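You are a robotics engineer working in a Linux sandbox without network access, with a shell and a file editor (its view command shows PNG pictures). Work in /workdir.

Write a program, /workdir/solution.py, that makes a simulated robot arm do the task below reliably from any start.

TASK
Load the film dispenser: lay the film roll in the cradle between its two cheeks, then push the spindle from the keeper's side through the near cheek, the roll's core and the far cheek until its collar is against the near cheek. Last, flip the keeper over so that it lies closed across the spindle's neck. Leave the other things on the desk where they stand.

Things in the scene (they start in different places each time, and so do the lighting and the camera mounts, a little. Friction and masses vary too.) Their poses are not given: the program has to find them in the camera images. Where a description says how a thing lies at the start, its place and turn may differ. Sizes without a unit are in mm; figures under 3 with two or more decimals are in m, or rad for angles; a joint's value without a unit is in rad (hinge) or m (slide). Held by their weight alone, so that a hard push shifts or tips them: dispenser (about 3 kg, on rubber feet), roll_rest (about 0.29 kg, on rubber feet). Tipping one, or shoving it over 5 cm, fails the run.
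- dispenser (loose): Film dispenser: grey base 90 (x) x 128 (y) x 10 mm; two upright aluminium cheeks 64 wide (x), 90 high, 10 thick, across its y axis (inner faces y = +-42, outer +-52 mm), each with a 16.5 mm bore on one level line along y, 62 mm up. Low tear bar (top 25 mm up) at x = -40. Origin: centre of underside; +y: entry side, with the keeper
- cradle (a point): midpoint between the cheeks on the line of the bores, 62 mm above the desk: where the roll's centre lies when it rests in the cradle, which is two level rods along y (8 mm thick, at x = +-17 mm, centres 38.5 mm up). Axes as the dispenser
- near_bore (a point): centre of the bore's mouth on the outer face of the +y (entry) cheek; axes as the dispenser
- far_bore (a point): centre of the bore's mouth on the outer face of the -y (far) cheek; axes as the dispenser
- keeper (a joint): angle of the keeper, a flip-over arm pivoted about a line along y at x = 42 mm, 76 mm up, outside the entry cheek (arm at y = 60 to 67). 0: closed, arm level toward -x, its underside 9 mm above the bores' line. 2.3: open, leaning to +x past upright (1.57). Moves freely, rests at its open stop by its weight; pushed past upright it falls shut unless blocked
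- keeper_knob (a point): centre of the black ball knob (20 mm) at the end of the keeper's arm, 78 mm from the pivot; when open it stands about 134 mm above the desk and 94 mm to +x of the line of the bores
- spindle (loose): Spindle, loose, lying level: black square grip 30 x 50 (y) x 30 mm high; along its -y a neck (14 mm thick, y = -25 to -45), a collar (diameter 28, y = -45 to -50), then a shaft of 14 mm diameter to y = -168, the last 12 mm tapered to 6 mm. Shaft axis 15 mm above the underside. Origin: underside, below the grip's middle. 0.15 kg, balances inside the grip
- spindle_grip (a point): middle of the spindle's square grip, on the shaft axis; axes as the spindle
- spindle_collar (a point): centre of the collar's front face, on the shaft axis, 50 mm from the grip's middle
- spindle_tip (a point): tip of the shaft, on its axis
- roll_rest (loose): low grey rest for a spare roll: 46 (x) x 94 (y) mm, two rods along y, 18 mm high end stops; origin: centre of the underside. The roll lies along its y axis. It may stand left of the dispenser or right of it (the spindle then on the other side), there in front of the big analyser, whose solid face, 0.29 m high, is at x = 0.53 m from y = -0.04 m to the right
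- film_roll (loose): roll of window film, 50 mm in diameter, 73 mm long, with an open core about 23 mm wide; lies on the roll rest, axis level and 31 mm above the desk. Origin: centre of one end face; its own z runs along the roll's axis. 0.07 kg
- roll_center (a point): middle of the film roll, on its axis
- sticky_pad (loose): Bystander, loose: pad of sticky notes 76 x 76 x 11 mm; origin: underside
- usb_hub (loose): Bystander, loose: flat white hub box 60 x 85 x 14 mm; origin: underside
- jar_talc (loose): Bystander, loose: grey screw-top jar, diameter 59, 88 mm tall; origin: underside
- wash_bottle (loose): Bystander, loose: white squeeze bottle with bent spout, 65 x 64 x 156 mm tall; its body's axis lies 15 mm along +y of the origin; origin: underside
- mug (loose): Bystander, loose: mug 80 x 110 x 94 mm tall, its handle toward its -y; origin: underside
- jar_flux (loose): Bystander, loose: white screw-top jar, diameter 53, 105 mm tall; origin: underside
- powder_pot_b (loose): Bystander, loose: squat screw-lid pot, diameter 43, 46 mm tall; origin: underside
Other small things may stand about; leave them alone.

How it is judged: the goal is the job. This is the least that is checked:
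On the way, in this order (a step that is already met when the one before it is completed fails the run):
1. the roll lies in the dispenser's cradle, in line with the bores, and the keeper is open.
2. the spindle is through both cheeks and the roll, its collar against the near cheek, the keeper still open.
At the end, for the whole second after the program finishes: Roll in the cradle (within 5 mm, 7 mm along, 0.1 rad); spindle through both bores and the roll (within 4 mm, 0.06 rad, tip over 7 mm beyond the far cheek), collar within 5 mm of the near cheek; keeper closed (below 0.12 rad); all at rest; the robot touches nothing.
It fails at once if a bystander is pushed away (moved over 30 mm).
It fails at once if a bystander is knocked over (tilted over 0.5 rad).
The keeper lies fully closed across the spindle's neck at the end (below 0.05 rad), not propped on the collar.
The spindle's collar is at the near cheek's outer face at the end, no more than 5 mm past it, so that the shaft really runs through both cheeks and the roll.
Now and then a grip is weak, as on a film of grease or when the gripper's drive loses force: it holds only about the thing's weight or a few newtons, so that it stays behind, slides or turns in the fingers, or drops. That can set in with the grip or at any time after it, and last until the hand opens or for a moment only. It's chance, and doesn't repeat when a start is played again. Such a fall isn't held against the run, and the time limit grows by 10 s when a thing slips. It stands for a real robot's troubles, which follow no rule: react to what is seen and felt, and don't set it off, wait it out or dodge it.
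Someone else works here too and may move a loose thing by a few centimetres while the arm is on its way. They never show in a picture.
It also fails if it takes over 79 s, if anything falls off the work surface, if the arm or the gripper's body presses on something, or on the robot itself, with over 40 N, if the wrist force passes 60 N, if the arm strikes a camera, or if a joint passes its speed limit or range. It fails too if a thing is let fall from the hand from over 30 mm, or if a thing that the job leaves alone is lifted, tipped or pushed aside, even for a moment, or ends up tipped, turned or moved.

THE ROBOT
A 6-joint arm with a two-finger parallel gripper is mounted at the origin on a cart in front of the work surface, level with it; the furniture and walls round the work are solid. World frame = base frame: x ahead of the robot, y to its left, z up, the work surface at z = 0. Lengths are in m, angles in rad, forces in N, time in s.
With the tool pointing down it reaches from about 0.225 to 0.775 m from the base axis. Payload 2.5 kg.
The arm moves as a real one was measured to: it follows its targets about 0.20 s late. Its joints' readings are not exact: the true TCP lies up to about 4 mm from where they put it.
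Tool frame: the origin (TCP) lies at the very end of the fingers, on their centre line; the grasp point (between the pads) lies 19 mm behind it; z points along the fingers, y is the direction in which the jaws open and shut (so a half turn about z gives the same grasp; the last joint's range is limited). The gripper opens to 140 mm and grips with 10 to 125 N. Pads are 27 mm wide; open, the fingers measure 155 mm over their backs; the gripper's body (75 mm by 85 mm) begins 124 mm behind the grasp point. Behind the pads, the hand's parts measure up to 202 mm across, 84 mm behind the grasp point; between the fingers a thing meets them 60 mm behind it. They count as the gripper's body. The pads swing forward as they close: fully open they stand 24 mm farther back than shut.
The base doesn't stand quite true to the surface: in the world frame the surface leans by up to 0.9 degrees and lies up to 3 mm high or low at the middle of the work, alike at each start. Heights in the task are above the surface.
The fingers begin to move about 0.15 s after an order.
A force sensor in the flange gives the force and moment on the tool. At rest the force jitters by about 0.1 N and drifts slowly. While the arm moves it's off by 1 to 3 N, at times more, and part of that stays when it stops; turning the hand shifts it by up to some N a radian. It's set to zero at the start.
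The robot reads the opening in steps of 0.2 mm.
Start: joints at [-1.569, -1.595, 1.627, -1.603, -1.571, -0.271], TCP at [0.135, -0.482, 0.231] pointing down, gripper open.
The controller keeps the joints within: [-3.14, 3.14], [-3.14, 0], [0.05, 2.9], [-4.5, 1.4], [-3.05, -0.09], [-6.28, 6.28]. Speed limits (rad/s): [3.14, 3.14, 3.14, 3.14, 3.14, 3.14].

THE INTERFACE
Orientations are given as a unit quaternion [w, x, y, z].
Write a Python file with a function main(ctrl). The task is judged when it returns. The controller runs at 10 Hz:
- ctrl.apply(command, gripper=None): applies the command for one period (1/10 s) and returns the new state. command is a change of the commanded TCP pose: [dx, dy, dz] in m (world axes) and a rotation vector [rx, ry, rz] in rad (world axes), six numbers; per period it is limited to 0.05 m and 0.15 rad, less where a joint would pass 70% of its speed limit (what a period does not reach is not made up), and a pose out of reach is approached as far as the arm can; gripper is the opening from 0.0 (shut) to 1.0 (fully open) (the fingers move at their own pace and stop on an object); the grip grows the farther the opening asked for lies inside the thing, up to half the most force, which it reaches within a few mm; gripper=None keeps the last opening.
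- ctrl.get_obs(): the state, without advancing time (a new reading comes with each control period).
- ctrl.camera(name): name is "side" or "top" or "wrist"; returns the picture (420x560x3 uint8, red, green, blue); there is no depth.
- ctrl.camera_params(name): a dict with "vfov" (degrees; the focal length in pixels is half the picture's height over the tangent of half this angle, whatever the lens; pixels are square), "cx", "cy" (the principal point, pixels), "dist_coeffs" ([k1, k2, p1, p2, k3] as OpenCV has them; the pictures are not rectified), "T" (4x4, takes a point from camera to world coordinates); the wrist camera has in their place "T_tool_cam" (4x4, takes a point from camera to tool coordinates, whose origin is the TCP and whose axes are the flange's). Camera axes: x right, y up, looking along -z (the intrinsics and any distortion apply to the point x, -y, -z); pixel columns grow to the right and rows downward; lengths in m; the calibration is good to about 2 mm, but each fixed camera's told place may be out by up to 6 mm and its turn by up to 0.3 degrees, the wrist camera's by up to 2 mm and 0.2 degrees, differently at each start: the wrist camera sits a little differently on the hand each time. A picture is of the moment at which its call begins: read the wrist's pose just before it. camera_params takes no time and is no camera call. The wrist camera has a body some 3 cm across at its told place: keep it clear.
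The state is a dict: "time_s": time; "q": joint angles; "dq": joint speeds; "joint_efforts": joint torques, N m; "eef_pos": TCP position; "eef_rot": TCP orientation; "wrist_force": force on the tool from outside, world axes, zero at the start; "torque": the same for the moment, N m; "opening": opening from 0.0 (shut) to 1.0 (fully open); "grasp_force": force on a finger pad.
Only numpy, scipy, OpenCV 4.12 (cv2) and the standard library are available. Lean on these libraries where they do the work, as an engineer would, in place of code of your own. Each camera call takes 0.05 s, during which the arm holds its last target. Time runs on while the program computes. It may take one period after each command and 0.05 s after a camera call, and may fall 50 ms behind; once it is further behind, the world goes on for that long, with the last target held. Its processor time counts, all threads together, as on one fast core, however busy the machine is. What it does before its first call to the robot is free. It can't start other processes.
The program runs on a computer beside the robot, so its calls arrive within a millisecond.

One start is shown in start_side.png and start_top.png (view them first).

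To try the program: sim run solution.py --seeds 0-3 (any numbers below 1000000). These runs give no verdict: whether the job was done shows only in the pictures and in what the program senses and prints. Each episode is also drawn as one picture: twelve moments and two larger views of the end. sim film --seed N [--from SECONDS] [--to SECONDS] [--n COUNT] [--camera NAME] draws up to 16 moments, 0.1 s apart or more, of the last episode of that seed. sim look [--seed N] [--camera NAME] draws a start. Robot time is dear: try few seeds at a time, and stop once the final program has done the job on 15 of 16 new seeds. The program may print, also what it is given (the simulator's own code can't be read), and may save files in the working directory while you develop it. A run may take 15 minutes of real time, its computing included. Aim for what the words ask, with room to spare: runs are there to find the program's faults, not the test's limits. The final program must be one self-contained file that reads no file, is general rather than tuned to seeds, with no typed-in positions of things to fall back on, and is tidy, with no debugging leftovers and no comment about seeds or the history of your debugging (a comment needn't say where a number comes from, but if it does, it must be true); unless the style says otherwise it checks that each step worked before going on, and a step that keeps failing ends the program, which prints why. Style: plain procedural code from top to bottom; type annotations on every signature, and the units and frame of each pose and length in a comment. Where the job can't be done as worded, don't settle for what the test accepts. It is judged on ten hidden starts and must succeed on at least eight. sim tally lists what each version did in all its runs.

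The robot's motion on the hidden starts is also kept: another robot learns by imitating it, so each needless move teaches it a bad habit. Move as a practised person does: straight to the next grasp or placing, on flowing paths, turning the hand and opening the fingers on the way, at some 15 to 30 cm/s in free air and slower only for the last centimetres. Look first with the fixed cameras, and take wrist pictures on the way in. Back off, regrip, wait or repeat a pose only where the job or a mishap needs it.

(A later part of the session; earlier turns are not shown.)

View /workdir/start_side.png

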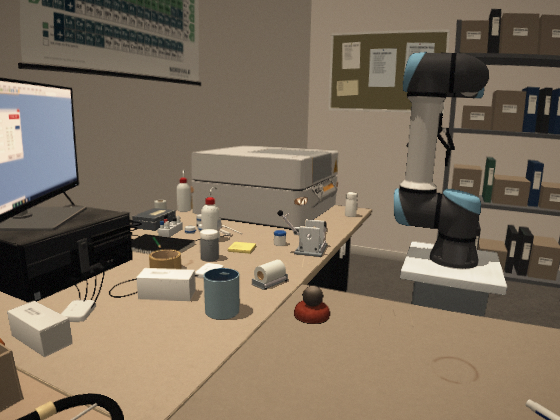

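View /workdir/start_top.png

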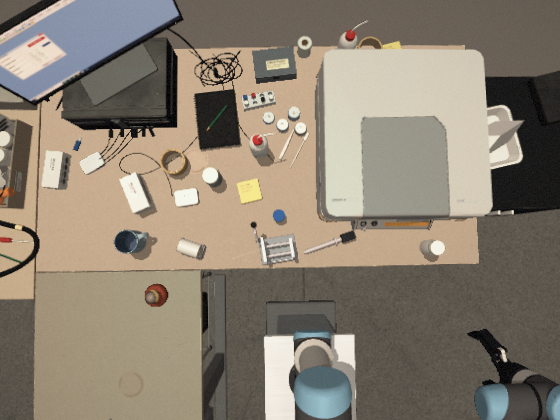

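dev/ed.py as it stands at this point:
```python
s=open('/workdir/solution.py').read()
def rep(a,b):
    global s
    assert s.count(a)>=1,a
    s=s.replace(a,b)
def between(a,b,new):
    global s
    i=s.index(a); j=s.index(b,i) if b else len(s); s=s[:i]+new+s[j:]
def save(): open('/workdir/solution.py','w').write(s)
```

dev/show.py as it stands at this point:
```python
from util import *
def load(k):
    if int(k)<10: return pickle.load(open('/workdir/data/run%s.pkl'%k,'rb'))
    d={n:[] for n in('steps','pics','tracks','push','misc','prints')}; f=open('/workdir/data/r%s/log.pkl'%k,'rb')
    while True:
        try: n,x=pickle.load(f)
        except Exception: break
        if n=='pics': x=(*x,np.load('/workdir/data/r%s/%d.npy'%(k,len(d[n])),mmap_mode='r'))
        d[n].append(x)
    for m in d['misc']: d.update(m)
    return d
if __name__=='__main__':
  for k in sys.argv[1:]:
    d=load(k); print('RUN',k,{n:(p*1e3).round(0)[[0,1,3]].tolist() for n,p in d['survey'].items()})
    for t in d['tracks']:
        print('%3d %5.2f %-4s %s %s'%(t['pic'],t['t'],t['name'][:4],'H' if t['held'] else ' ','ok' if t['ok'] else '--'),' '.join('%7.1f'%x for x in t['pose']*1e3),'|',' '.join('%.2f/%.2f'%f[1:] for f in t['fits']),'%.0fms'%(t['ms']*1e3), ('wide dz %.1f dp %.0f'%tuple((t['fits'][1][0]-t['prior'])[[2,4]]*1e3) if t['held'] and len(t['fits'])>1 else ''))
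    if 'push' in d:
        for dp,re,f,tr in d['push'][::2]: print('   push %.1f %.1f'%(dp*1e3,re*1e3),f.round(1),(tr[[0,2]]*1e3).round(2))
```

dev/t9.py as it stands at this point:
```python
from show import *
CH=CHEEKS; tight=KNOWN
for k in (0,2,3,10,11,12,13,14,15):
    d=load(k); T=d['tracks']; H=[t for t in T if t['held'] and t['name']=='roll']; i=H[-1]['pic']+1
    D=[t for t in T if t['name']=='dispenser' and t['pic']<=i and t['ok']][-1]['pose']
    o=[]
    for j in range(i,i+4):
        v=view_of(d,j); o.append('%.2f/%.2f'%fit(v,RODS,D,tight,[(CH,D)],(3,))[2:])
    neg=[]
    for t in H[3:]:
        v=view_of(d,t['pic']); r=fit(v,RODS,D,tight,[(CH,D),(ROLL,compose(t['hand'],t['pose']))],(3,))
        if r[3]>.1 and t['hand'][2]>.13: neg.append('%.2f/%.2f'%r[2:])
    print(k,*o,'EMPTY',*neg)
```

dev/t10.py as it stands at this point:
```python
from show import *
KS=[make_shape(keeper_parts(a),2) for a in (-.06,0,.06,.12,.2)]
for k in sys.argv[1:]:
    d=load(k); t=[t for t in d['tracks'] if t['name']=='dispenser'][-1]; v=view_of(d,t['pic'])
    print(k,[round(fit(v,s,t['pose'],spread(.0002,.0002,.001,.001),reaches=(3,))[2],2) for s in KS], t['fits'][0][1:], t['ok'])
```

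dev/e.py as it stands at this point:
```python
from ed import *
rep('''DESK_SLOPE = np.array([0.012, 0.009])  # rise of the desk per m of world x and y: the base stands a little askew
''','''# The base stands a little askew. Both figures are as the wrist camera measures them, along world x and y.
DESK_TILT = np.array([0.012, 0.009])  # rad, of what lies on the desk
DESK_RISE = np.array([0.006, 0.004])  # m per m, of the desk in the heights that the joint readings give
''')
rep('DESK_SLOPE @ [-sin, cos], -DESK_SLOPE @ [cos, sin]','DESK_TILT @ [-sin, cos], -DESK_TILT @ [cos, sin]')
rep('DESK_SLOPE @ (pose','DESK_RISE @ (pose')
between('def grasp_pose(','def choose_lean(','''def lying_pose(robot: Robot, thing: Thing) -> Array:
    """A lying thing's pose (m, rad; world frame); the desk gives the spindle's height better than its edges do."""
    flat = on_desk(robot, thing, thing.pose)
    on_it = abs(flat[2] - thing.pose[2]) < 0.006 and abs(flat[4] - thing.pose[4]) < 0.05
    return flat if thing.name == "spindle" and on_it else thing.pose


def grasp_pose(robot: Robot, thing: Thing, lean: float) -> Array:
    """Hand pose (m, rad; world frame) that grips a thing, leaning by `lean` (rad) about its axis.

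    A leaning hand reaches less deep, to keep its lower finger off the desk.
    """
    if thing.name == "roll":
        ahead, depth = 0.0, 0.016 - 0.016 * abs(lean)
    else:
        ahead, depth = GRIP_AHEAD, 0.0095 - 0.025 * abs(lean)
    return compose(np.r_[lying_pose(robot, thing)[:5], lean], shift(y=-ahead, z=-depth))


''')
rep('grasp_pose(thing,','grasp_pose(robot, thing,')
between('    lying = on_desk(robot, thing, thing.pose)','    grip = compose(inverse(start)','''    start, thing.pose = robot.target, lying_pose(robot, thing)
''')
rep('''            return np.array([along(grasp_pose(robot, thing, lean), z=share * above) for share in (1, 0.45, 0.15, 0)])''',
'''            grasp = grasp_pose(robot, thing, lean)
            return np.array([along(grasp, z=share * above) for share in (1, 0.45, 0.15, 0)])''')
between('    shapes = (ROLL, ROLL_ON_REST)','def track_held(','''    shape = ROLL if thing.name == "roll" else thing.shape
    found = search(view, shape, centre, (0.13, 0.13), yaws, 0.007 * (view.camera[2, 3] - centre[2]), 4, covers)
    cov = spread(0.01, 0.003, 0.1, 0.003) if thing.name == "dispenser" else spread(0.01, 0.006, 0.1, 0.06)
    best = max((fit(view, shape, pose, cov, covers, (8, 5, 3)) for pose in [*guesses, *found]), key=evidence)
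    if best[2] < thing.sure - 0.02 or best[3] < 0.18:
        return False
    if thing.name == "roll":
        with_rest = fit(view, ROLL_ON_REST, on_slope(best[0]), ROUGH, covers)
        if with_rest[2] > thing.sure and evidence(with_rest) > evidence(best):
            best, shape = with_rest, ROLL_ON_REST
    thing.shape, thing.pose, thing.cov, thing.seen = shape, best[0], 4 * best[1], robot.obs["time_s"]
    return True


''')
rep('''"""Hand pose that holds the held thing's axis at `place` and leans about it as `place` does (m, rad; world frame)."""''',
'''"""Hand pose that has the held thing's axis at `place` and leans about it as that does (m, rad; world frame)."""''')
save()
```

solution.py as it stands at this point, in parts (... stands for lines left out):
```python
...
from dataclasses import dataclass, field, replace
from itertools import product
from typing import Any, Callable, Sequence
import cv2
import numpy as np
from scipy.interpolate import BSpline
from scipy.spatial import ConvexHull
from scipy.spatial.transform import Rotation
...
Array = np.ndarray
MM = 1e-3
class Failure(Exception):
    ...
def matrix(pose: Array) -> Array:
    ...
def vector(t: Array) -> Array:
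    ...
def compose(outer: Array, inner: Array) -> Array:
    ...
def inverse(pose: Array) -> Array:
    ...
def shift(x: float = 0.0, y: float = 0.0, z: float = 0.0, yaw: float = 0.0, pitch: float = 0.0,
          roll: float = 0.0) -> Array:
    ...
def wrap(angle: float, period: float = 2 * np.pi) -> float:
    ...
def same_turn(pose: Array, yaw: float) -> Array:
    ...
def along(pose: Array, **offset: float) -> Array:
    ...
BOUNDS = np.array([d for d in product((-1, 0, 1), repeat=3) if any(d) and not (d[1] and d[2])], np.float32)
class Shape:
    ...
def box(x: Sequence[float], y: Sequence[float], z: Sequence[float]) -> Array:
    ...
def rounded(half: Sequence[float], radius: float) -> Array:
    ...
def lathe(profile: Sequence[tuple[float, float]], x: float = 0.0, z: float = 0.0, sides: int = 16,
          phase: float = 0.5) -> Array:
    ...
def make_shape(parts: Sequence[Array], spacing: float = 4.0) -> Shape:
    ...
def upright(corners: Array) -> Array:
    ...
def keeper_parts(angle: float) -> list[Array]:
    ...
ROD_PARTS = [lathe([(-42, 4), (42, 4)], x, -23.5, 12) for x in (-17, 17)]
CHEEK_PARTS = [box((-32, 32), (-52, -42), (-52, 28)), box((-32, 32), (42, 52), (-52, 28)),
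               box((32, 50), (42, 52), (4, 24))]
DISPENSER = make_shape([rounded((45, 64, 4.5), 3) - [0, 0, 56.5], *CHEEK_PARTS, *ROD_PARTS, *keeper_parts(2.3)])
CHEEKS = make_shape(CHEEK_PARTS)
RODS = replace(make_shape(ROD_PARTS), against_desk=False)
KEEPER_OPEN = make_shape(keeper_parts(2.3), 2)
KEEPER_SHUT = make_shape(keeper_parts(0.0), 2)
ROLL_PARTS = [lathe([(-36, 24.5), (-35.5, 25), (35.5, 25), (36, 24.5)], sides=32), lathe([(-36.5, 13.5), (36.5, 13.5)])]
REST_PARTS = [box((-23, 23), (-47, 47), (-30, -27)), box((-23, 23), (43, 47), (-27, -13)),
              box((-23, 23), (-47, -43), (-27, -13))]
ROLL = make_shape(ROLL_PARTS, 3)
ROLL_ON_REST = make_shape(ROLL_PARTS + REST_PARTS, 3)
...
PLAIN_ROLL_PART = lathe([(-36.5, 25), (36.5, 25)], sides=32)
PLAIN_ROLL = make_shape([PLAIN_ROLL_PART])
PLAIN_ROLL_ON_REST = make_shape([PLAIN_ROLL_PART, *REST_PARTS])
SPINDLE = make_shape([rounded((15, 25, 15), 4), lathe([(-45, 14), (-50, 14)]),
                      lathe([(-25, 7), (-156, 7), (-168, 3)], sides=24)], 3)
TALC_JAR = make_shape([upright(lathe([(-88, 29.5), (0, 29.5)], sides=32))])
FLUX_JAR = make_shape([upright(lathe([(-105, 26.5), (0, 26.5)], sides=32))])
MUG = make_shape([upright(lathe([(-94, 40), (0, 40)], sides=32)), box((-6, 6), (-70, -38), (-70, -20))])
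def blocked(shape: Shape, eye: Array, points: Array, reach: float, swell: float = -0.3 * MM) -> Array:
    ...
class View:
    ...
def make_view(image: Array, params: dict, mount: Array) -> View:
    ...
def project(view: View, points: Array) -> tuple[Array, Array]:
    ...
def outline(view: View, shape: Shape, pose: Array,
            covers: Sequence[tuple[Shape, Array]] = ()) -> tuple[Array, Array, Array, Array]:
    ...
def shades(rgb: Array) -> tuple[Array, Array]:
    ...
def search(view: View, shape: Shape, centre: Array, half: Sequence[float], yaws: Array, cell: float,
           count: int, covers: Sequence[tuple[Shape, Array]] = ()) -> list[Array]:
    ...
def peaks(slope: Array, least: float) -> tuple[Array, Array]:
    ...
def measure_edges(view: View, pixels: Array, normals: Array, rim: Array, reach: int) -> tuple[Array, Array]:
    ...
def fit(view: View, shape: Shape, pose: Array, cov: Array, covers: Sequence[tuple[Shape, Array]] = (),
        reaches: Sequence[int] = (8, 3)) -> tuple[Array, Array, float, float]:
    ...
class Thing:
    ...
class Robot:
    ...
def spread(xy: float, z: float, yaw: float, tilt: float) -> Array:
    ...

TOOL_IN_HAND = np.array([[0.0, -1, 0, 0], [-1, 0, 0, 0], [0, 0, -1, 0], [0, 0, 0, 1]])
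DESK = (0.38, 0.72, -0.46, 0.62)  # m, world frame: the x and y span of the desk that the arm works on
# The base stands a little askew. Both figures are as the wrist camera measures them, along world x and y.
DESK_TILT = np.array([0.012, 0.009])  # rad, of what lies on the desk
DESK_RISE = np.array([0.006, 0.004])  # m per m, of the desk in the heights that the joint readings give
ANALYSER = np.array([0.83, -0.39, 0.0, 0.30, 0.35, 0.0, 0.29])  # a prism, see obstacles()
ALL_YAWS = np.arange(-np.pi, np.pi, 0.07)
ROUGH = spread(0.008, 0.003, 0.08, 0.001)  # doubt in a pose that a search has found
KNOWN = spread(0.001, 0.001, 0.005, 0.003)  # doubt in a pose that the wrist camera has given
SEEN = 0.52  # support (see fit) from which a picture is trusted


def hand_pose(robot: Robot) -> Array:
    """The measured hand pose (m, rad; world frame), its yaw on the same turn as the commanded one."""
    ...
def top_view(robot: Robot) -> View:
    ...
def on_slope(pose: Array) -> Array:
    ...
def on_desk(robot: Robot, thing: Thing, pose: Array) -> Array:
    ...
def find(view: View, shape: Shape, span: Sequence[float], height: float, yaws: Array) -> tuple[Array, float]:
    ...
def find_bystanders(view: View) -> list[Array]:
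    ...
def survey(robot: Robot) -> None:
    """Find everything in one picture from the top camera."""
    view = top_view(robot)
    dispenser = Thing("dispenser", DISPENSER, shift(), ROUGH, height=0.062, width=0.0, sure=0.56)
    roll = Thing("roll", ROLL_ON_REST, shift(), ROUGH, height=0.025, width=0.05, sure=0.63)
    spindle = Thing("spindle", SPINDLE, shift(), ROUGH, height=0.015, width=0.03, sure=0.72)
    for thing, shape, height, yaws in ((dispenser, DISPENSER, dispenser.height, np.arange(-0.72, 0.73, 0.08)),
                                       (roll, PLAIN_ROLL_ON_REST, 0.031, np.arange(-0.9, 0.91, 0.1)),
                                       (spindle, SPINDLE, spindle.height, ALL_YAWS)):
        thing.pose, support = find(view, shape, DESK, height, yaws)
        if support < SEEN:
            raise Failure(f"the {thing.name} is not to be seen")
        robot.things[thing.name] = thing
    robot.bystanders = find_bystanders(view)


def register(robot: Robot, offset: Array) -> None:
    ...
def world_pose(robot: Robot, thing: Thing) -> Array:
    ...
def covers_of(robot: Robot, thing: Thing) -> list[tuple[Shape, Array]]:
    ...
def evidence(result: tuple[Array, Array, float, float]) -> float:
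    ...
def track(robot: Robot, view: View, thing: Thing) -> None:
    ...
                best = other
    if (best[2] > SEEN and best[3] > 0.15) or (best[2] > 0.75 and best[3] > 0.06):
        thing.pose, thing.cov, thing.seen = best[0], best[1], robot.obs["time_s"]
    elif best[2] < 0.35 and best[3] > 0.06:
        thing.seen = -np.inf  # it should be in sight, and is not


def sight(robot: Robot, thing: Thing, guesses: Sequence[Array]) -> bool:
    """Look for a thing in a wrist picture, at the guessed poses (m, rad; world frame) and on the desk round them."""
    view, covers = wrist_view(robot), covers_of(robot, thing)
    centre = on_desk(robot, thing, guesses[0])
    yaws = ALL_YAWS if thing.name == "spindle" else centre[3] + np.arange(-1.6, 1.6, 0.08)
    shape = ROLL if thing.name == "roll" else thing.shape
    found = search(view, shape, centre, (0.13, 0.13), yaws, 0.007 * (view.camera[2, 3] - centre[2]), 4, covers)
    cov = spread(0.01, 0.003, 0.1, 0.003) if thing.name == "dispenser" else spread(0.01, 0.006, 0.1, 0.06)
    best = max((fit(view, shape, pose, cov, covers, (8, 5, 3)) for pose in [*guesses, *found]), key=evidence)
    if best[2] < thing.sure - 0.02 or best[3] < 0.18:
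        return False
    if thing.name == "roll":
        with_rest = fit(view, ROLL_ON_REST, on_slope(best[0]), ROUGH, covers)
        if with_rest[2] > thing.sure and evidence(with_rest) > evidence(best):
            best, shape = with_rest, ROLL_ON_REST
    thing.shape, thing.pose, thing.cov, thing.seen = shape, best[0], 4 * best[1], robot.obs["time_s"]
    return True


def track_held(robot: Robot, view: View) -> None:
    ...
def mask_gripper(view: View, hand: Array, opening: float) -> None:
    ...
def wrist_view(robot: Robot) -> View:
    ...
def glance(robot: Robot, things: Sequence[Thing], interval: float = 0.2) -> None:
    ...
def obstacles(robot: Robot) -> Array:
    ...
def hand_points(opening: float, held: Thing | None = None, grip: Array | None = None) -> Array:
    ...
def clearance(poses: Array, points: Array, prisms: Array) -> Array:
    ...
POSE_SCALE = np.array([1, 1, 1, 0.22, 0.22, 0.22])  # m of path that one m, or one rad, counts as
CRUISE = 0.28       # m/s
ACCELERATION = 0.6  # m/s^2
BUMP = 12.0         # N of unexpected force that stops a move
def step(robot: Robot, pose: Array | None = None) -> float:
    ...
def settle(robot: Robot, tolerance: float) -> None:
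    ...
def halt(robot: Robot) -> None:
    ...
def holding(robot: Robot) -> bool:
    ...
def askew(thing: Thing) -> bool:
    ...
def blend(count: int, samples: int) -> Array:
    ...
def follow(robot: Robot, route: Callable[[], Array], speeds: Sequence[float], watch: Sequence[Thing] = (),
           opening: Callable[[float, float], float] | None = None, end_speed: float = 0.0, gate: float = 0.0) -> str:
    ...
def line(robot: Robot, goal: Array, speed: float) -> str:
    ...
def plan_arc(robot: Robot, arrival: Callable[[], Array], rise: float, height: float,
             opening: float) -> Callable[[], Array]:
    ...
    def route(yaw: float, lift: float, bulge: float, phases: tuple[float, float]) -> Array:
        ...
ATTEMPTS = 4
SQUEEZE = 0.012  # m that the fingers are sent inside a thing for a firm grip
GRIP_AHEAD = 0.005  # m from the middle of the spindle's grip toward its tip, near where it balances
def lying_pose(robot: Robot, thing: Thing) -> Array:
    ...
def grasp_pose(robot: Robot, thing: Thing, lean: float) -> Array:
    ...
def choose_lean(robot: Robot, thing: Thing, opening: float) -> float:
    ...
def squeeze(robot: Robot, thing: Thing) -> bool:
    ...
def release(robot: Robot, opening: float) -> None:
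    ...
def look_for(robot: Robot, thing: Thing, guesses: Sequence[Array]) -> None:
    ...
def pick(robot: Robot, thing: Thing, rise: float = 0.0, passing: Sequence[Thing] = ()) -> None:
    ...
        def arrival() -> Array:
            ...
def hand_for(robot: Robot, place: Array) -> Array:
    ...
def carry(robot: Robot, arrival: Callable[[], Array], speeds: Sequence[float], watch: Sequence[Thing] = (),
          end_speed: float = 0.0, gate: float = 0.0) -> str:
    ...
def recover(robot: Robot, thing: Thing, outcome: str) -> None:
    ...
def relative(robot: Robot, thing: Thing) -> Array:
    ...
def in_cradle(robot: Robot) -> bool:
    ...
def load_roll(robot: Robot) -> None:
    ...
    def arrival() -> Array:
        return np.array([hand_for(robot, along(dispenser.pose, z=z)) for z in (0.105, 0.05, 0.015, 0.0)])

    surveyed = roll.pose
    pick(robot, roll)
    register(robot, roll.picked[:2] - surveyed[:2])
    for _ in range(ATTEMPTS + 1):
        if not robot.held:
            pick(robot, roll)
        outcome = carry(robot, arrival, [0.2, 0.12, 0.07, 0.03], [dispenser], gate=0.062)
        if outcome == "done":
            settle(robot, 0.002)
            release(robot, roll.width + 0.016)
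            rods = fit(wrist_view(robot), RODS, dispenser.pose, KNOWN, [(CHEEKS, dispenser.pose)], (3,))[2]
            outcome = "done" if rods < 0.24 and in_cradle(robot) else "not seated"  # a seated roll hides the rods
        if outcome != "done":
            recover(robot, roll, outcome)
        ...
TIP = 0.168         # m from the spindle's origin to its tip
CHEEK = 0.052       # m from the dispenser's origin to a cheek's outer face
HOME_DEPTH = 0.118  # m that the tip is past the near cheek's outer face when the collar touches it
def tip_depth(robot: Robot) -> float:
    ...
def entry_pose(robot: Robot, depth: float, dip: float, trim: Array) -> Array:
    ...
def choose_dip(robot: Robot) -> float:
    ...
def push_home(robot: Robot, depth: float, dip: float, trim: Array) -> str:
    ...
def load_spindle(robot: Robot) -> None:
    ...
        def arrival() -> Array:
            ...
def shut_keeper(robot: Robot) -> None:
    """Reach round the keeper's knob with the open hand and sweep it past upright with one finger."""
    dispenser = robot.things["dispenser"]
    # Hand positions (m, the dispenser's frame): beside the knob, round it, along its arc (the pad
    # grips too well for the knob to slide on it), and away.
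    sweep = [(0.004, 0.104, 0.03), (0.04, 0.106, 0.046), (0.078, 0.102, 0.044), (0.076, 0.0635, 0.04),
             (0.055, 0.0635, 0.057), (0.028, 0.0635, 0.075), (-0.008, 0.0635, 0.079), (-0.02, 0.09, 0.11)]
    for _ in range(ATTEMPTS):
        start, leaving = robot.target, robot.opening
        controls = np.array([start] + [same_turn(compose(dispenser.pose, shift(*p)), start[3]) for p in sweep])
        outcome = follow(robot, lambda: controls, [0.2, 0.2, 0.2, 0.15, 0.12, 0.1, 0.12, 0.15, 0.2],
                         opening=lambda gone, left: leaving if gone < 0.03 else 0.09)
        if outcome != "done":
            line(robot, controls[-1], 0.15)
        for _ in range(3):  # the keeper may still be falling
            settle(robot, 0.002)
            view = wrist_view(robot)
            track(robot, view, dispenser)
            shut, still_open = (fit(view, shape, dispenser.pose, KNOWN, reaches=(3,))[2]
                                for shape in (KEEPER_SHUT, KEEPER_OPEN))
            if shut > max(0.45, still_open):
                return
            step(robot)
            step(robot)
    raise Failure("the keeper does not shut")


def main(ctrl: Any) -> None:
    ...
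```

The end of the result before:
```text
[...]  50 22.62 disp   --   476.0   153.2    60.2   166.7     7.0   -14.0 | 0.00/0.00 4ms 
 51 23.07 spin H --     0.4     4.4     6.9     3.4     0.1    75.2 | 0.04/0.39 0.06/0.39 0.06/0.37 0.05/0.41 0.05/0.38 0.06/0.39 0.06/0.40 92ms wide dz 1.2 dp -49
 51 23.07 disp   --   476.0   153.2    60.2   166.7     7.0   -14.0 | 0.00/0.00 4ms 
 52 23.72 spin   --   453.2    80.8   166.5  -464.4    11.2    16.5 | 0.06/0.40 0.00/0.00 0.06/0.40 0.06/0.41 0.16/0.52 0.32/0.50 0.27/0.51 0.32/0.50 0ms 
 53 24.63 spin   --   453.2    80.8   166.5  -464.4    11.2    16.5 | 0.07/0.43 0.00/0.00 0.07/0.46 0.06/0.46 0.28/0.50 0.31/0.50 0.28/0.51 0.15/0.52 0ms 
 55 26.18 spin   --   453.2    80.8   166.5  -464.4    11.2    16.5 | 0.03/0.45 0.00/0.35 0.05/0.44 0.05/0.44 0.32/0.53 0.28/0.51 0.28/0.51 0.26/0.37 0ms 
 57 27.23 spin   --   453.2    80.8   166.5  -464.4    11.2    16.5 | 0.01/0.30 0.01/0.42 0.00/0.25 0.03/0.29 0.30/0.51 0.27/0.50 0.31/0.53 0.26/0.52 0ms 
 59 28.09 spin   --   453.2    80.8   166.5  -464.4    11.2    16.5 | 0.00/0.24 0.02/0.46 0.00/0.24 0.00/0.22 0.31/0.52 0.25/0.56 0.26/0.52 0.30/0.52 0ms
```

```bash
cd /workdir/dev && cat > e.py <<'EOF'
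from ed import *
between('    if thing.name == "roll":\n        with_rest','    thing.shape, thing.pose, thing.cov, thing.seen =','''    # One picture tells height and tilt poorly: unless it disagrees, the thing lies flat, on the desk or its rest.
    flat, level = on_desk(robot, thing, best[0]), spread(0.008, 0.0005, 0.08, 0.001)
    if thing.name != "dispenser" and best[0][2] < flat[2] + 0.018:
        lying = fit(view, shape, flat, level, covers, (8, 5, 3))
        if lying[2] > best[2] - 0.08:
            best = lying
        if thing.name == "roll":
            with_rest = fit(view, ROLL_ON_REST, flat + shift(z=ON_REST - thing.height), level, covers, (8, 5, 3))
            if with_rest[2] > thing.sure and evidence(with_rest) > evidence(best):
                best, shape = with_rest, ROLL_ON_REST
''')
rep('PLAIN_ROLL_ON_REST, 0.031,','PLAIN_ROLL_ON_REST, ON_REST,')
rep('ALL_YAWS = np.arange(-np.pi, np.pi, 0.07)\n','ON_REST = 0.031  # m, of the roll\'s axis above the desk while it lies on its rest\nALL_YAWS = np.arange(-np.pi, np.pi, 0.07)\n')
rep('''    return flat if thing.name == "spindle" and on_it else thing.pose''','''    return flat if flat[2] > thing.pose[2] or (thing.name == "spindle" and on_it) else thing.pose''')
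save()
EOF
python3 e.py; cat > t9.py <<'EOF'
from show import *
import solution as S
for k,i,name,guess in ((24,35,'spindle',None),(25,17,'roll',None),(22,12,'roll',None),(25,14,'roll',0),(25,15,'roll',0),(23,15,'roll',0),(23,28,'roll',0),(23,41,'roll',0)):
    d=load(k); t=[x for x in d['tracks'] if x['pic']==i][0]; o=d['pics'][i][1]
    th={'dispenser':Thing('dispenser',DISPENSER,shift(),ROUGH,.062,0,.56),'roll':Thing('roll',ROLL,shift(),ROUGH,.025,.05,.63),'spindle':Thing('spindle',SPINDLE,shift(),ROUGH,.015,.03,.72)}
    for n,p in t['covers']: th[n].pose=p
    r=Robot(None,o,np.zeros(6),.1,th); S.wrist_view=lambda r:view_of(d,i); th[name].pose=t['prior']
    print(k,i,S.sight(r,th[name],[t['prior']]),(th[name].pose*1e3).round(1),th[name].shape is ROLL_ON_REST,(t['pose']*1e3).round(1))
EOF
head -20 util.py; python3 t9.py
```

```text
import pickle,sys,time
sys.path.insert(0,'/workdir/dev')
sys.path.insert(0,"/workdir")
from solution import *
np.set_printoptions(precision=4,suppress=True,linewidth=200)
def tool(o):
    T=np.eye(4);T[:3,:3]=Rotation.from_quat(o['eef_rot'],scalar_first=True).as_matrix();T[:3,3]=o['eef_pos'];return T
def draw(v,items,scale=4,size=None,centre=None):
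    im=cv2.resize(v.image[...,::-1].astype('u1'),None,fx=scale,fy=scale,interpolation=cv2.INTER_CUBIC); allp=[]
    for sh,p,*cov in items:
        pts,a,rim,l=outline(v,sh,p,*cov)
        if not len(pts): continue
        px=(project(v,pts)[0]+.5)*scale-.5; allp.append(px)
        for q,r in zip(px,rim): cv2.circle(im,tuple(int(k) for k in np.rint(q)),1,(0,0,255) if r else (0,255,0),-1)
    if size:
        a=np.vstack(allp) if allp else np.zeros((1,2)); c=(a.min(0)+a.max(0))/2 if centre is None else np.array(centre)*scale
        c=np.clip(c,np.array(size)/2,np.array(im.shape[1::-1])-np.array(size)/2)
        im=cv2.getRectSubPix(im,size,tuple(float(k) for k in np.rint(c)+.5))
    return im
def grid(ims,n,f):
24 35 True [  491.6  -193.3    10.5 -2619.4    -2.1    14.9] False [  491.6  -192.5     9.2 -2644.     64.3    35.6]
25 17 True [  465.5   370.     14.3 -2988.1   121.5    40.7] False [  465.5   370.     14.3 -2988.1   121.5    40.7]
22 12 True [  357.8   341.1    22.7 -1532.1  -152.8   -10.2] False [ 463.3  437.1   29.5 -355.     2.4    5.1]
25 14 False [454.  296.9 157.7 111.    7.5 -23.1] False [454.  296.9 157.7 111.    7.5 -23.1]
25 15 False [454.  296.9 157.7 111.    7.5 -23.1] False [454.  296.9 157.7 111.    7.5 -23.1]
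23 15 False [461.1 194.9 158.8   9.3   8.1 -41.1] False [  470.4   121.4    23.5 -1466.2  -151.2    -8.3]
23 28 False [  470.4   121.4    23.5 -1466.2  -151.2    -8.3] False [  447.1   104.3    27.7 -3039.7     1.7   187.1]
23 41 True [496.4  80.1  30.6  99.9  72.9 -20.2] False [ 437.9  203.6   20.   324.2   19.5 -102.4]
```

```bash
cd /workdir/dev && cat > t10.py <<'EOF'
from show import *
ims=[]
for k,i in ((22,12),(25,17),(23,41),(25,14)):
    d=load(k); t=[x for x in d['tracks'] if x['pic']==i][0]; v=view_of(d,i)
    F=[f for f in t['fits'][:8] if f[1]>.58]
    for f in F: print(k,(f[0]*1e3).round(0),f[1:])
    ims.append(draw(v,[(ROLL,f[0]) for f in F],1.5))
grid(ims,2,'/workdir/pics/a.png')
EOF
python3 t10.py
```

View /workdir/pics/a.png

```text
22 [ 463.  437.   30. -360.    7.    9.] (0.7819387378166448, np.float64(0.30446529787906296))
22 [ 464.  454.    6. -393.  144.  -14.] (0.6368830498992726, np.float64(0.30179819266278274))
22 [  358.   341.    23. -1532.  -154.   -11.] (0.7373295631140437, np.float64(0.29735790378379173))
22 [ 458.  423.   30. -376.  121.   -8.] (0.6753667229790942, np.float64(0.30094647631408206))
25 [  465.   370.    14. -2988.   121.    41.] (0.8689294086698061, np.float64(0.2971126013786083))
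25 [  612.   475.    41. -3229.     1.    11.] (0.8197447240102919, np.float64(0.23770684799865155))
25 [  623.   594.     6. -2706.  -133.    12.] (0.6110322538853243, np.float64(0.26701667438317844))
23 [496.  81.  32. 108. -12. -20.] (0.6093943310236093, np.float64(0.2768974579679827))
25 [460. 169.  39. 171. -32. -23.] (0.6190035421963266, np.float64(0.16721922931001643))
25 [ 474.  192.   30. 1735.   -5.  -12.] (0.600807542659679, np.float64(0.17833538664419532))
25 [  474.   192.    30. -1407.    15.   -13.] (0.6007911029204905, np.float64(0.18021120571093482))
```

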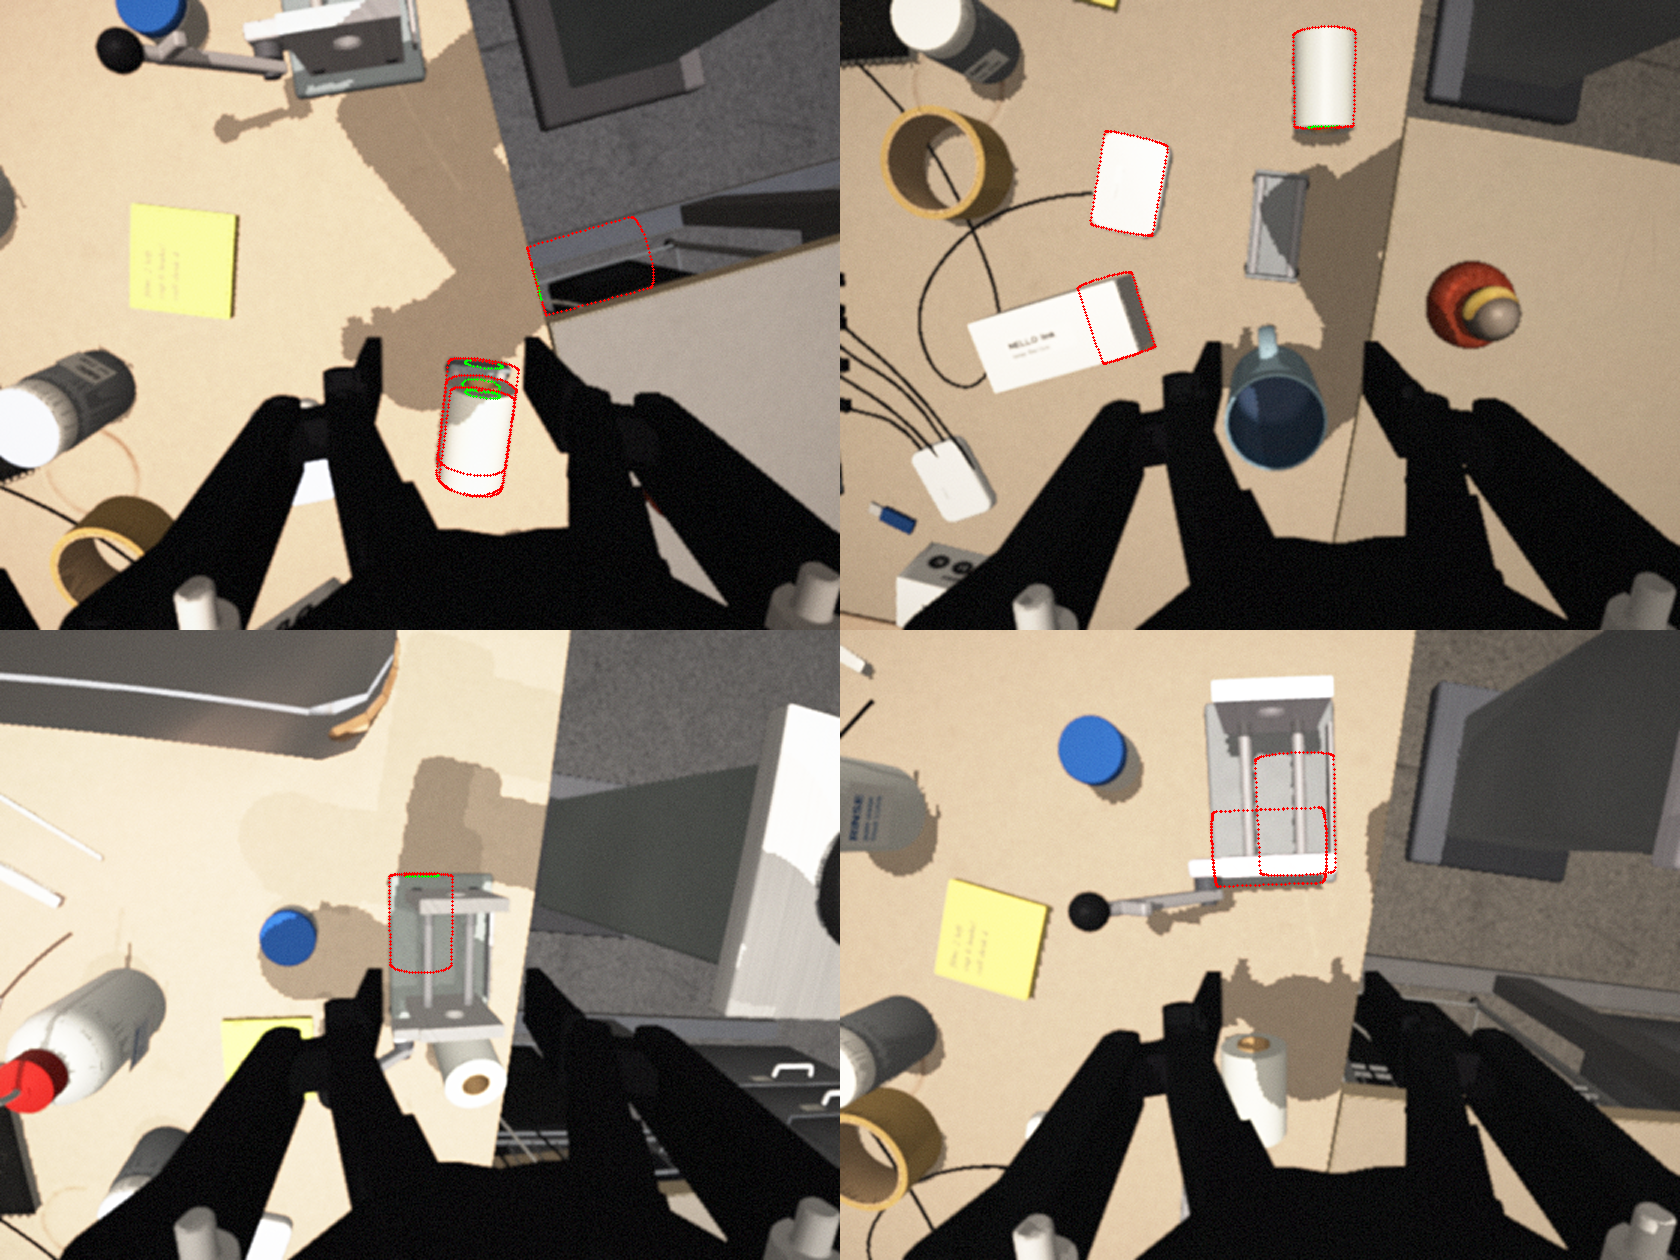

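```bash
cd /workdir/dev && cat > e.py <<'EOF'
from ed import *
between('def sight(','def track_held(','''def possible(robot: Robot, thing: Thing, pose: Array) -> bool:
    """Whether a thing can be at a pose (m, rad; world frame): over the desk, and neither in it nor in the dispenser."""
    x, y, z = compose(inverse(robot.things["dispenser"].pose), pose)[:3]
    inside = thing.name != "dispenser" and abs(x) < 0.055 and abs(y) < 0.07 and z < -0.015
    return pose[0] > DESK[0] and pose[2] > on_desk(robot, thing, pose)[2] - 0.005 and not inside


def sight(robot: Robot, thing: Thing, guesses: Sequence[Array]) -> bool:
    """Look for a thing in a wrist picture, at the guessed poses (m, rad; world frame) and on the desk round them."""
    view, covers = wrist_view(robot), covers_of(robot, thing)
    flat = [on_desk(robot, thing, pose) for pose in guesses]
    yaws = ALL_YAWS if thing.name == "spindle" else flat[0][3] + np.arange(-1.6, 1.6, 0.08)
    shape = ROLL if thing.name == "roll" else thing.shape
    flat += search(view, shape, flat[0], (0.15, 0.15), yaws, 0.007 * (view.camera[2, 3] - flat[0][2]), 4, covers)
    # One picture tells height and tilt poorly, so a fit that leaves them free is given a handicap.
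    level, free = spread(0.008, 0.001, 0.08, 0.002), spread(0.01, 0.006, 0.1, 0.06)
    trials = [(shape, pose, level, 0.0) for pose in flat]
    if thing.name != "dispenser":
        trials += [(shape, pose, free, 0.1) for pose in guesses]
    if thing.name == "roll":
        trials += [(ROLL_ON_REST, pose + shift(z=ON_REST - thing.height), level, 0.0) for pose in flat]
    sightings = []
    for shape, start, cov, handicap in trials:
        pose, cov, support, length = fit(view, shape, start, cov, covers, (8, 5, 3))
        if support > thing.sure and length > 0.18 and possible(robot, thing, pose):
            sightings.append((evidence((pose, cov, support - handicap, length)), shape, pose, cov))
    if sightings:
        _, thing.shape, thing.pose, cov = max(sightings, key=lambda sighting: sighting[0])
        thing.cov, thing.seen = 4 * cov, robot.obs["time_s"]
    return bool(sightings)


''')
save()
EOF
python3 e.py; cat > t9.py <<'EOF'
from show import *
import solution as S
L=[];_f=S.fit
def ff(v,sh,p,c,*a,**k):
    r=_f(v,sh,p,c,*a,**k); L.append('%s%.2f/%.2f'%('R' if sh is ROLL_ON_REST else 'F' if c[4,4]>1e-3 else '',r[2],r[3])); return r
S.fit=ff
def run(k,i,name,guess=None):
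    d=load(k); T=[x for x in d['tracks'] if x['pic']<=i]; o=d['pics'][i][1]
    th={'dispenser':Thing('dispenser',DISPENSER,shift(),ROUGH,.062,0,.56),'roll':Thing('roll',ROLL,shift(),ROUGH,.025,.05,.63),'spindle':Thing('spindle',SPINDLE,shift(),ROUGH,.015,.03,.72)}
    t=T[-1]
    for n,p in t['covers']: th[n].pose=p
    th[t['name']].pose=t['prior']; D=th['dispenser'].pose
    picked=[x for x in T if x['name']==name and x['ok'] and not x['held'] and x['t']<[s for s in d['steps'] if s[3]==name][0][2]['time_s']][-1]['pose']
    g=[t['prior'] if guess is None else D+shift(.004,.003,.002),picked]+([D] if name=='roll' else [])
    r=Robot(None,o,np.zeros(6),.1,th); S.wrist_view=lambda r:view_of(d,i); L.clear(); t0=time.process_time()
    print(k,i,S.sight(r,th[name],g),((th[name].pose if guess is None else compose(inverse(D),th[name].pose))*1e3).round(1),th[name].shape is ROLL_ON_REST,' '.join(x for x in L if float(x.lstrip('RF')[:4])>.55),'%.2f'%(time.process_time()-t0))
for a in ((24,35,'spindle'),(25,17,'roll'),(22,12,'roll'),(25,14,'roll'),(25,15,'roll'),(23,15,'roll'),(23,28,'roll'),(23,41,'roll')): run(*a)
for k in (16,17,18,19,20,21,25):
    d=load(k); t=[s for s in d['steps'] if s[3]=='roll'][-1][2]['time_s']; I=[i for i,p in enumerate(d['pics']) if p[1]['time_s']>t][1:3]
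    for i in I: run(k,i,'roll',1)
EOF
python3 t9.py
```

```text
24 35 True [  491.7  -193.2    10.1 -2621.7     3.6    14.6] False 0.82/0.32 0.82/0.32 0.55
25 17 True [  466.    375.1    23.7 -3006.6    -8.8    12.2] False 0.79/0.30 0.38
22 12 True [ 463.2  436.5   31.1 -357.    12.5   -7.6] True 0.75/0.30 0.75/0.30 0.56/0.30 0.57/0.30 F0.78/0.30 R0.79/0.68 R0.60/0.68 0.43
25 14 False [454.  296.9 157.7 111.    7.5 -23.1] False 0.56/0.18 0.39
25 15 False [454.  296.9 157.7 111.    7.5 -23.1] False R0.58/0.33 0.43
23 15 False [461.1 194.9 158.8   9.3   8.1 -41.1] False  0.41
23 28 False [  470.4   121.4    23.5 -1466.2  -151.2    -8.3] False 0.81/0.06 F0.74/0.07 R0.58/0.20 R0.57/0.21 0.44
23 41 False [ 478.9   89.6   30.9  106.    15.3 -183.5] False 0.68/0.15 R0.59/0.11 R0.71/0.15 0.39
16 21 False [ 0.  0.  0. -0.  0. -0.] False  0.40
16 22 False [-0.2  0.1 -0.3  1.8 -0.  -0. ] False  0.38
17 24 False [-0.1  0.  -0.   1.   0.   0. ] False  0.44
17 25 True [ 0.4  3.4 -6.6  5.5 64.1 28.2] False 0.62/0.21 0.59/0.20 F0.61/0.26 F0.64/0.25 R0.57/0.10 0.42
18 21 False [-0.1 -0.2 -0.8  0.5  0.  -0.2] False 0.57/0.10 R0.58/0.10 0.48
18 22 False [-0.6 -1.1 -0.9  2.7  0.   0. ] False  0.46
19 21 False [ 0.  0.  0. -0.  0.  0.] False  0.44
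19 22 False [ 0.   0.1 -0.1 -0.1 -0.1 -0.1] False 0.58/0.21 F0.56/0.25 0.43
20 22 False [-0. -0.  0. -0.  0.  0.] False F0.59/0.21 0.42
20 23 False [-0.2 -0.1 -0.4  0.6  0.2  0.1] False F0.56/0.26 0.40
21 21 False [-0. -0.  0. -0.  0.  0.] False  0.42
21 22 False [-0.2  0.1 -0.1  1.6  0.2  0. ] False F0.60/0.13 F0.67/0.11 0.34
25 37 False [-0.  0.  0. -0.  0. -0.] False  0.44
25 38 False [-0.1  0.   0.   0.3 -0.   0.1] False  0.43
```

```bash
cd /workdir/dev && cat > t11.py <<'EOF'
from show import *
out={0:[],1:[]}
for k in range(16,26):
    d=load(k); hs=[s for s in d['steps'] if s[3]=='roll']; t=hs[-1][2]['time_s']
    Ds=[x for x in d['tracks'] if x['name']=='dispenser' and x['ok']]; D=[x for x in Ds if x['t']<=t+.1][-1]['pose']
    for i,p in enumerate(d['pics']):
        if p[0]!='wrist': continue
        tt=p[1]['time_s']; held=[s for s in d['steps'] if s[2]['time_s']<=tt+1e-6][-1][3] if tt>1.5 else None
        seated=int(tt>t and k!=23); v=view_of(d,i)
        if held=='spindle': continue
        cov=[(CHEEKS,D)]
        if held: cov.append((ROLL,compose(vector(tool(p[1])@TOOL_IN_HAND.T),shift(z=.016))))
        r=fit(v,RODS,D,KNOWN,cov,(3,)); q=fit(v,ROLL,D,KNOWN+np.diag([0,.004**2,0,0,0,0]),[(CHEEKS,D)],(5,3))
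        e=compose(inverse(D),vector(v.camera@np.diag([1,-1,-1,1])))
        if r[3]>.08 and np.hypot(*e[:2])<.6*e[2]: out[seated].append((r[2],r[3],q[2],q[3],k,i,e[2]))
for s in(0,1):
    a=np.array(out[s]); print(s,len(a),'rods',np.percentile(a[:,0],[0,5,25,50,75,95,100]).round(2),'roll',np.percentile(a[:,2],[0,5,25,50,75,95,100]).round(2))
    print(a[np.argsort(a[:,0]*(1-2*s))[:10]].round(2))
EOF
python3 t11.py
```

```text
0 77 rods [0.28 0.35 0.48 0.59 0.7  0.81 0.82] roll [0.   0.08 0.19 0.28 0.43 0.61 0.78]
[[ 0.28  0.3   0.6   0.18 23.    2.    0.33]
 [ 0.28  0.33  0.23  0.24 25.    1.    0.33]
 [ 0.34  0.3   0.44  0.19 23.   43.    0.35]
 [ 0.34  0.32  0.13  0.19 23.   21.    0.39]
 [ 0.35  0.34  0.41  0.24 23.    1.    0.33]
 [ 0.35  0.33  0.27  0.19 23.   20.    0.43]
 [ 0.36  0.33  0.29  0.26 23.   44.    0.33]
 [ 0.37  0.29  0.51  0.18 23.   42.    0.36]
 [ 0.38  0.33  0.37  0.24 23.   16.    0.32]
 [ 0.4   0.25  0.28  0.14 23.   40.    0.21]]
1 69 rods [0.02 0.05 0.09 0.13 0.22 0.32 0.56] roll [0.33 0.34 0.4  0.45 0.52 0.58 0.63]
[[ 0.56  0.12  0.56  0.09 17.   28.    0.3 ]
 [ 0.37  0.24  0.39  0.17 25.   53.    0.36]
 [ 0.34  0.26  0.51  0.16 17.   27.    0.3 ]
 [ 0.33  0.27  0.33  0.18 19.   23.    0.39]
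 [ 0.32  0.33  0.35  0.26 18.   24.    0.33]
 [ 0.32  0.28  0.58  0.23 17.   26.    0.3 ]
 [ 0.31  0.28  0.48  0.22 18.   26.    0.33]
 [ 0.31  0.23  0.45  0.14 25.   52.    0.32]
 [ 0.29  0.24  0.41  0.18 18.   27.    0.32]
 [ 0.28  0.16  0.56  0.13 24.   24.    0.3 ]]
```

```bash
cd /workdir/dev && cat > e.py <<'EOF'
from ed import *
rep('''def sight(''','''def rods_hidden(view: View, dispenser: Thing) -> bool:
    """Whether the cradle is in view but its rods are not: the roll in it shows too little edge to be fitted."""
    _, _, support, length = fit(view, RODS, dispenser.pose, KNOWN, [(CHEEKS, dispenser.pose)], (3,))
    return support < 0.24 and length > 0.06


def sight(''')
rep('''    if sightings:
        _, thing.shape''','''    if thing.name == "roll" and not sightings:
        dispenser = robot.things["dispenser"]
        track(robot, view, dispenser)
        if dispenser.seen == robot.obs["time_s"] and rods_hidden(view, dispenser):
            sightings.append((0.0, ROLL, dispenser.pose, KNOWN))
    if sightings:
        _, thing.shape''')
between('            rods = fit(wrist_view','        if outcome != "done":\n            recover(robot, roll','''            outcome = "done" if rods_hidden(wrist_view(robot), dispenser) and in_cradle(robot) else "not seated"
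''')
save()
EOF
python3 e.py; python3 t9.py | cut -c1-80; python3 - <<'EOF'
from show import *
for k in (16,17,18,19,20,21,22,24,25):
    d=load(k); t=[s for s in d['steps'] if s[3]=='roll'][-1][2]['time_s']; i=[i for i,p in enumerate(d['pics']) if p[1]['time_s']>t][0]
    D=[x for x in d['tracks'] if x['name']=='dispenser' and x['ok'] and x['t']<=t+.1][-1]['pose']
    print(k,fit(view_of(d,i),RODS,D,KNOWN,[(CHEEKS,D)],(3,))[2:])
EOF
```

```text
24 35 True [  491.7  -193.2    10.1 -2621.7     3.6    14.6] False 0.82/0.32 0.8
25 17 True [  466.    375.1    23.7 -3006.6    -8.8    12.2] False 0.79/0.30 0.3
22 12 True [ 463.2  436.5   31.1 -357.    12.5   -7.6] True 0.75/0.30 0.75/0.30 
25 14 False [454.  296.9 157.7 111.    7.5 -23.1] False 0.56/0.18 0.61/1.47 0.71
25 15 False [454.  296.9 157.7 111.    7.5 -23.1] False R0.58/0.33 0.60/1.46 0.7
23 15 False [461.1 194.9 158.8   9.3   8.1 -41.1] False 0.69/1.37 0.36
23 28 False [  470.4   121.4    23.5 -1466.2  -151.2    -8.3] False 0.81/0.06 F0
23 41 False [ 478.9   89.6   30.9  106.    15.3 -183.5] False 0.68/0.15 R0.59/0.
16 21 True [ 0.2 -0.1  0.7 -3.7 -0.1 -0. ] False 0.81/0.66 0.41
16 22 True [ 0.1  1.5 -1.1 -0.2  0.6  0.1] False 0.71/0.81 0.35
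17 24 True [ 0.  -0.   0.  -0.9 -0.  -0. ] False 0.86/0.64 0.35
17 25 True [ 0.4  3.4 -6.6  5.5 64.1 28.2] False 0.62/0.21 0.59/0.20 F0.61/0.26 
18 21 True [ 0.1 -0.2  1.2 -2.1 -0.  -0.1] False 0.57/0.10 R0.58/0.10 0.80/0.65 
18 22 True [ 0.2  0.1  0.9 -7.5 -0.1 -0.1] False 0.72/0.69 0.41
19 21 True [ 0.  -0.1  0.3 -0.1  0.1  0.1] False 0.82/0.60 0.42
19 22 True [ 0.3  0.6 -0.3 -2.3  0.2 -0.1] False 0.58/0.21 F0.56/0.25 0.77/0.60 
20 22 True [ 0.2  0.   1.1 -1.8 -0.4 -0.2] False F0.59/0.21 0.88/0.66 0.40
20 23 True [ 0.3  2.   0.8  6.7 -0.4 -0.2] False F0.56/0.26 0.60/0.98 0.37
21 21 True [ 0.2 -0.1  0.2 -3.3 -0.3 -0. ] False 0.83/0.65 0.36
21 22 True [ 0.1  0.5 -1.1 -0.9 -0.1  0.1] False F0.60/0.13 F0.67/0.11 0.82/0.57
25 37 True [ 0.2  0.   0.  -0.5  0.  -0.1] False 0.86/0.64 0.38
25 38 True [ 0.1 -0.1 -0.1  1.2  0.3 -0.1] False 0.85/0.56 0.37
16 (0.15758307385066572, np.float64(0.27411343380692454))
17 (0.05561632983282206, np.float64(0.27364505046918897))
18 (0.10250687257282495, np.float64(0.2734457375955216))
19 (0.0715150471318585, np.float64(0.2735932723541732))
20 (0.17174369366603487, np.float64(0.2740088865496285))
21 (0.09273970914437576, np.float64(0.27347869099181266))
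22 (0.10287371845574725, np.float64(0.27347880817964715))
24 (0.11790093782792446, np.float64(0.2734038200769605))
25 (0.08653120847779285, np.float64(0.27363907996338654))
```

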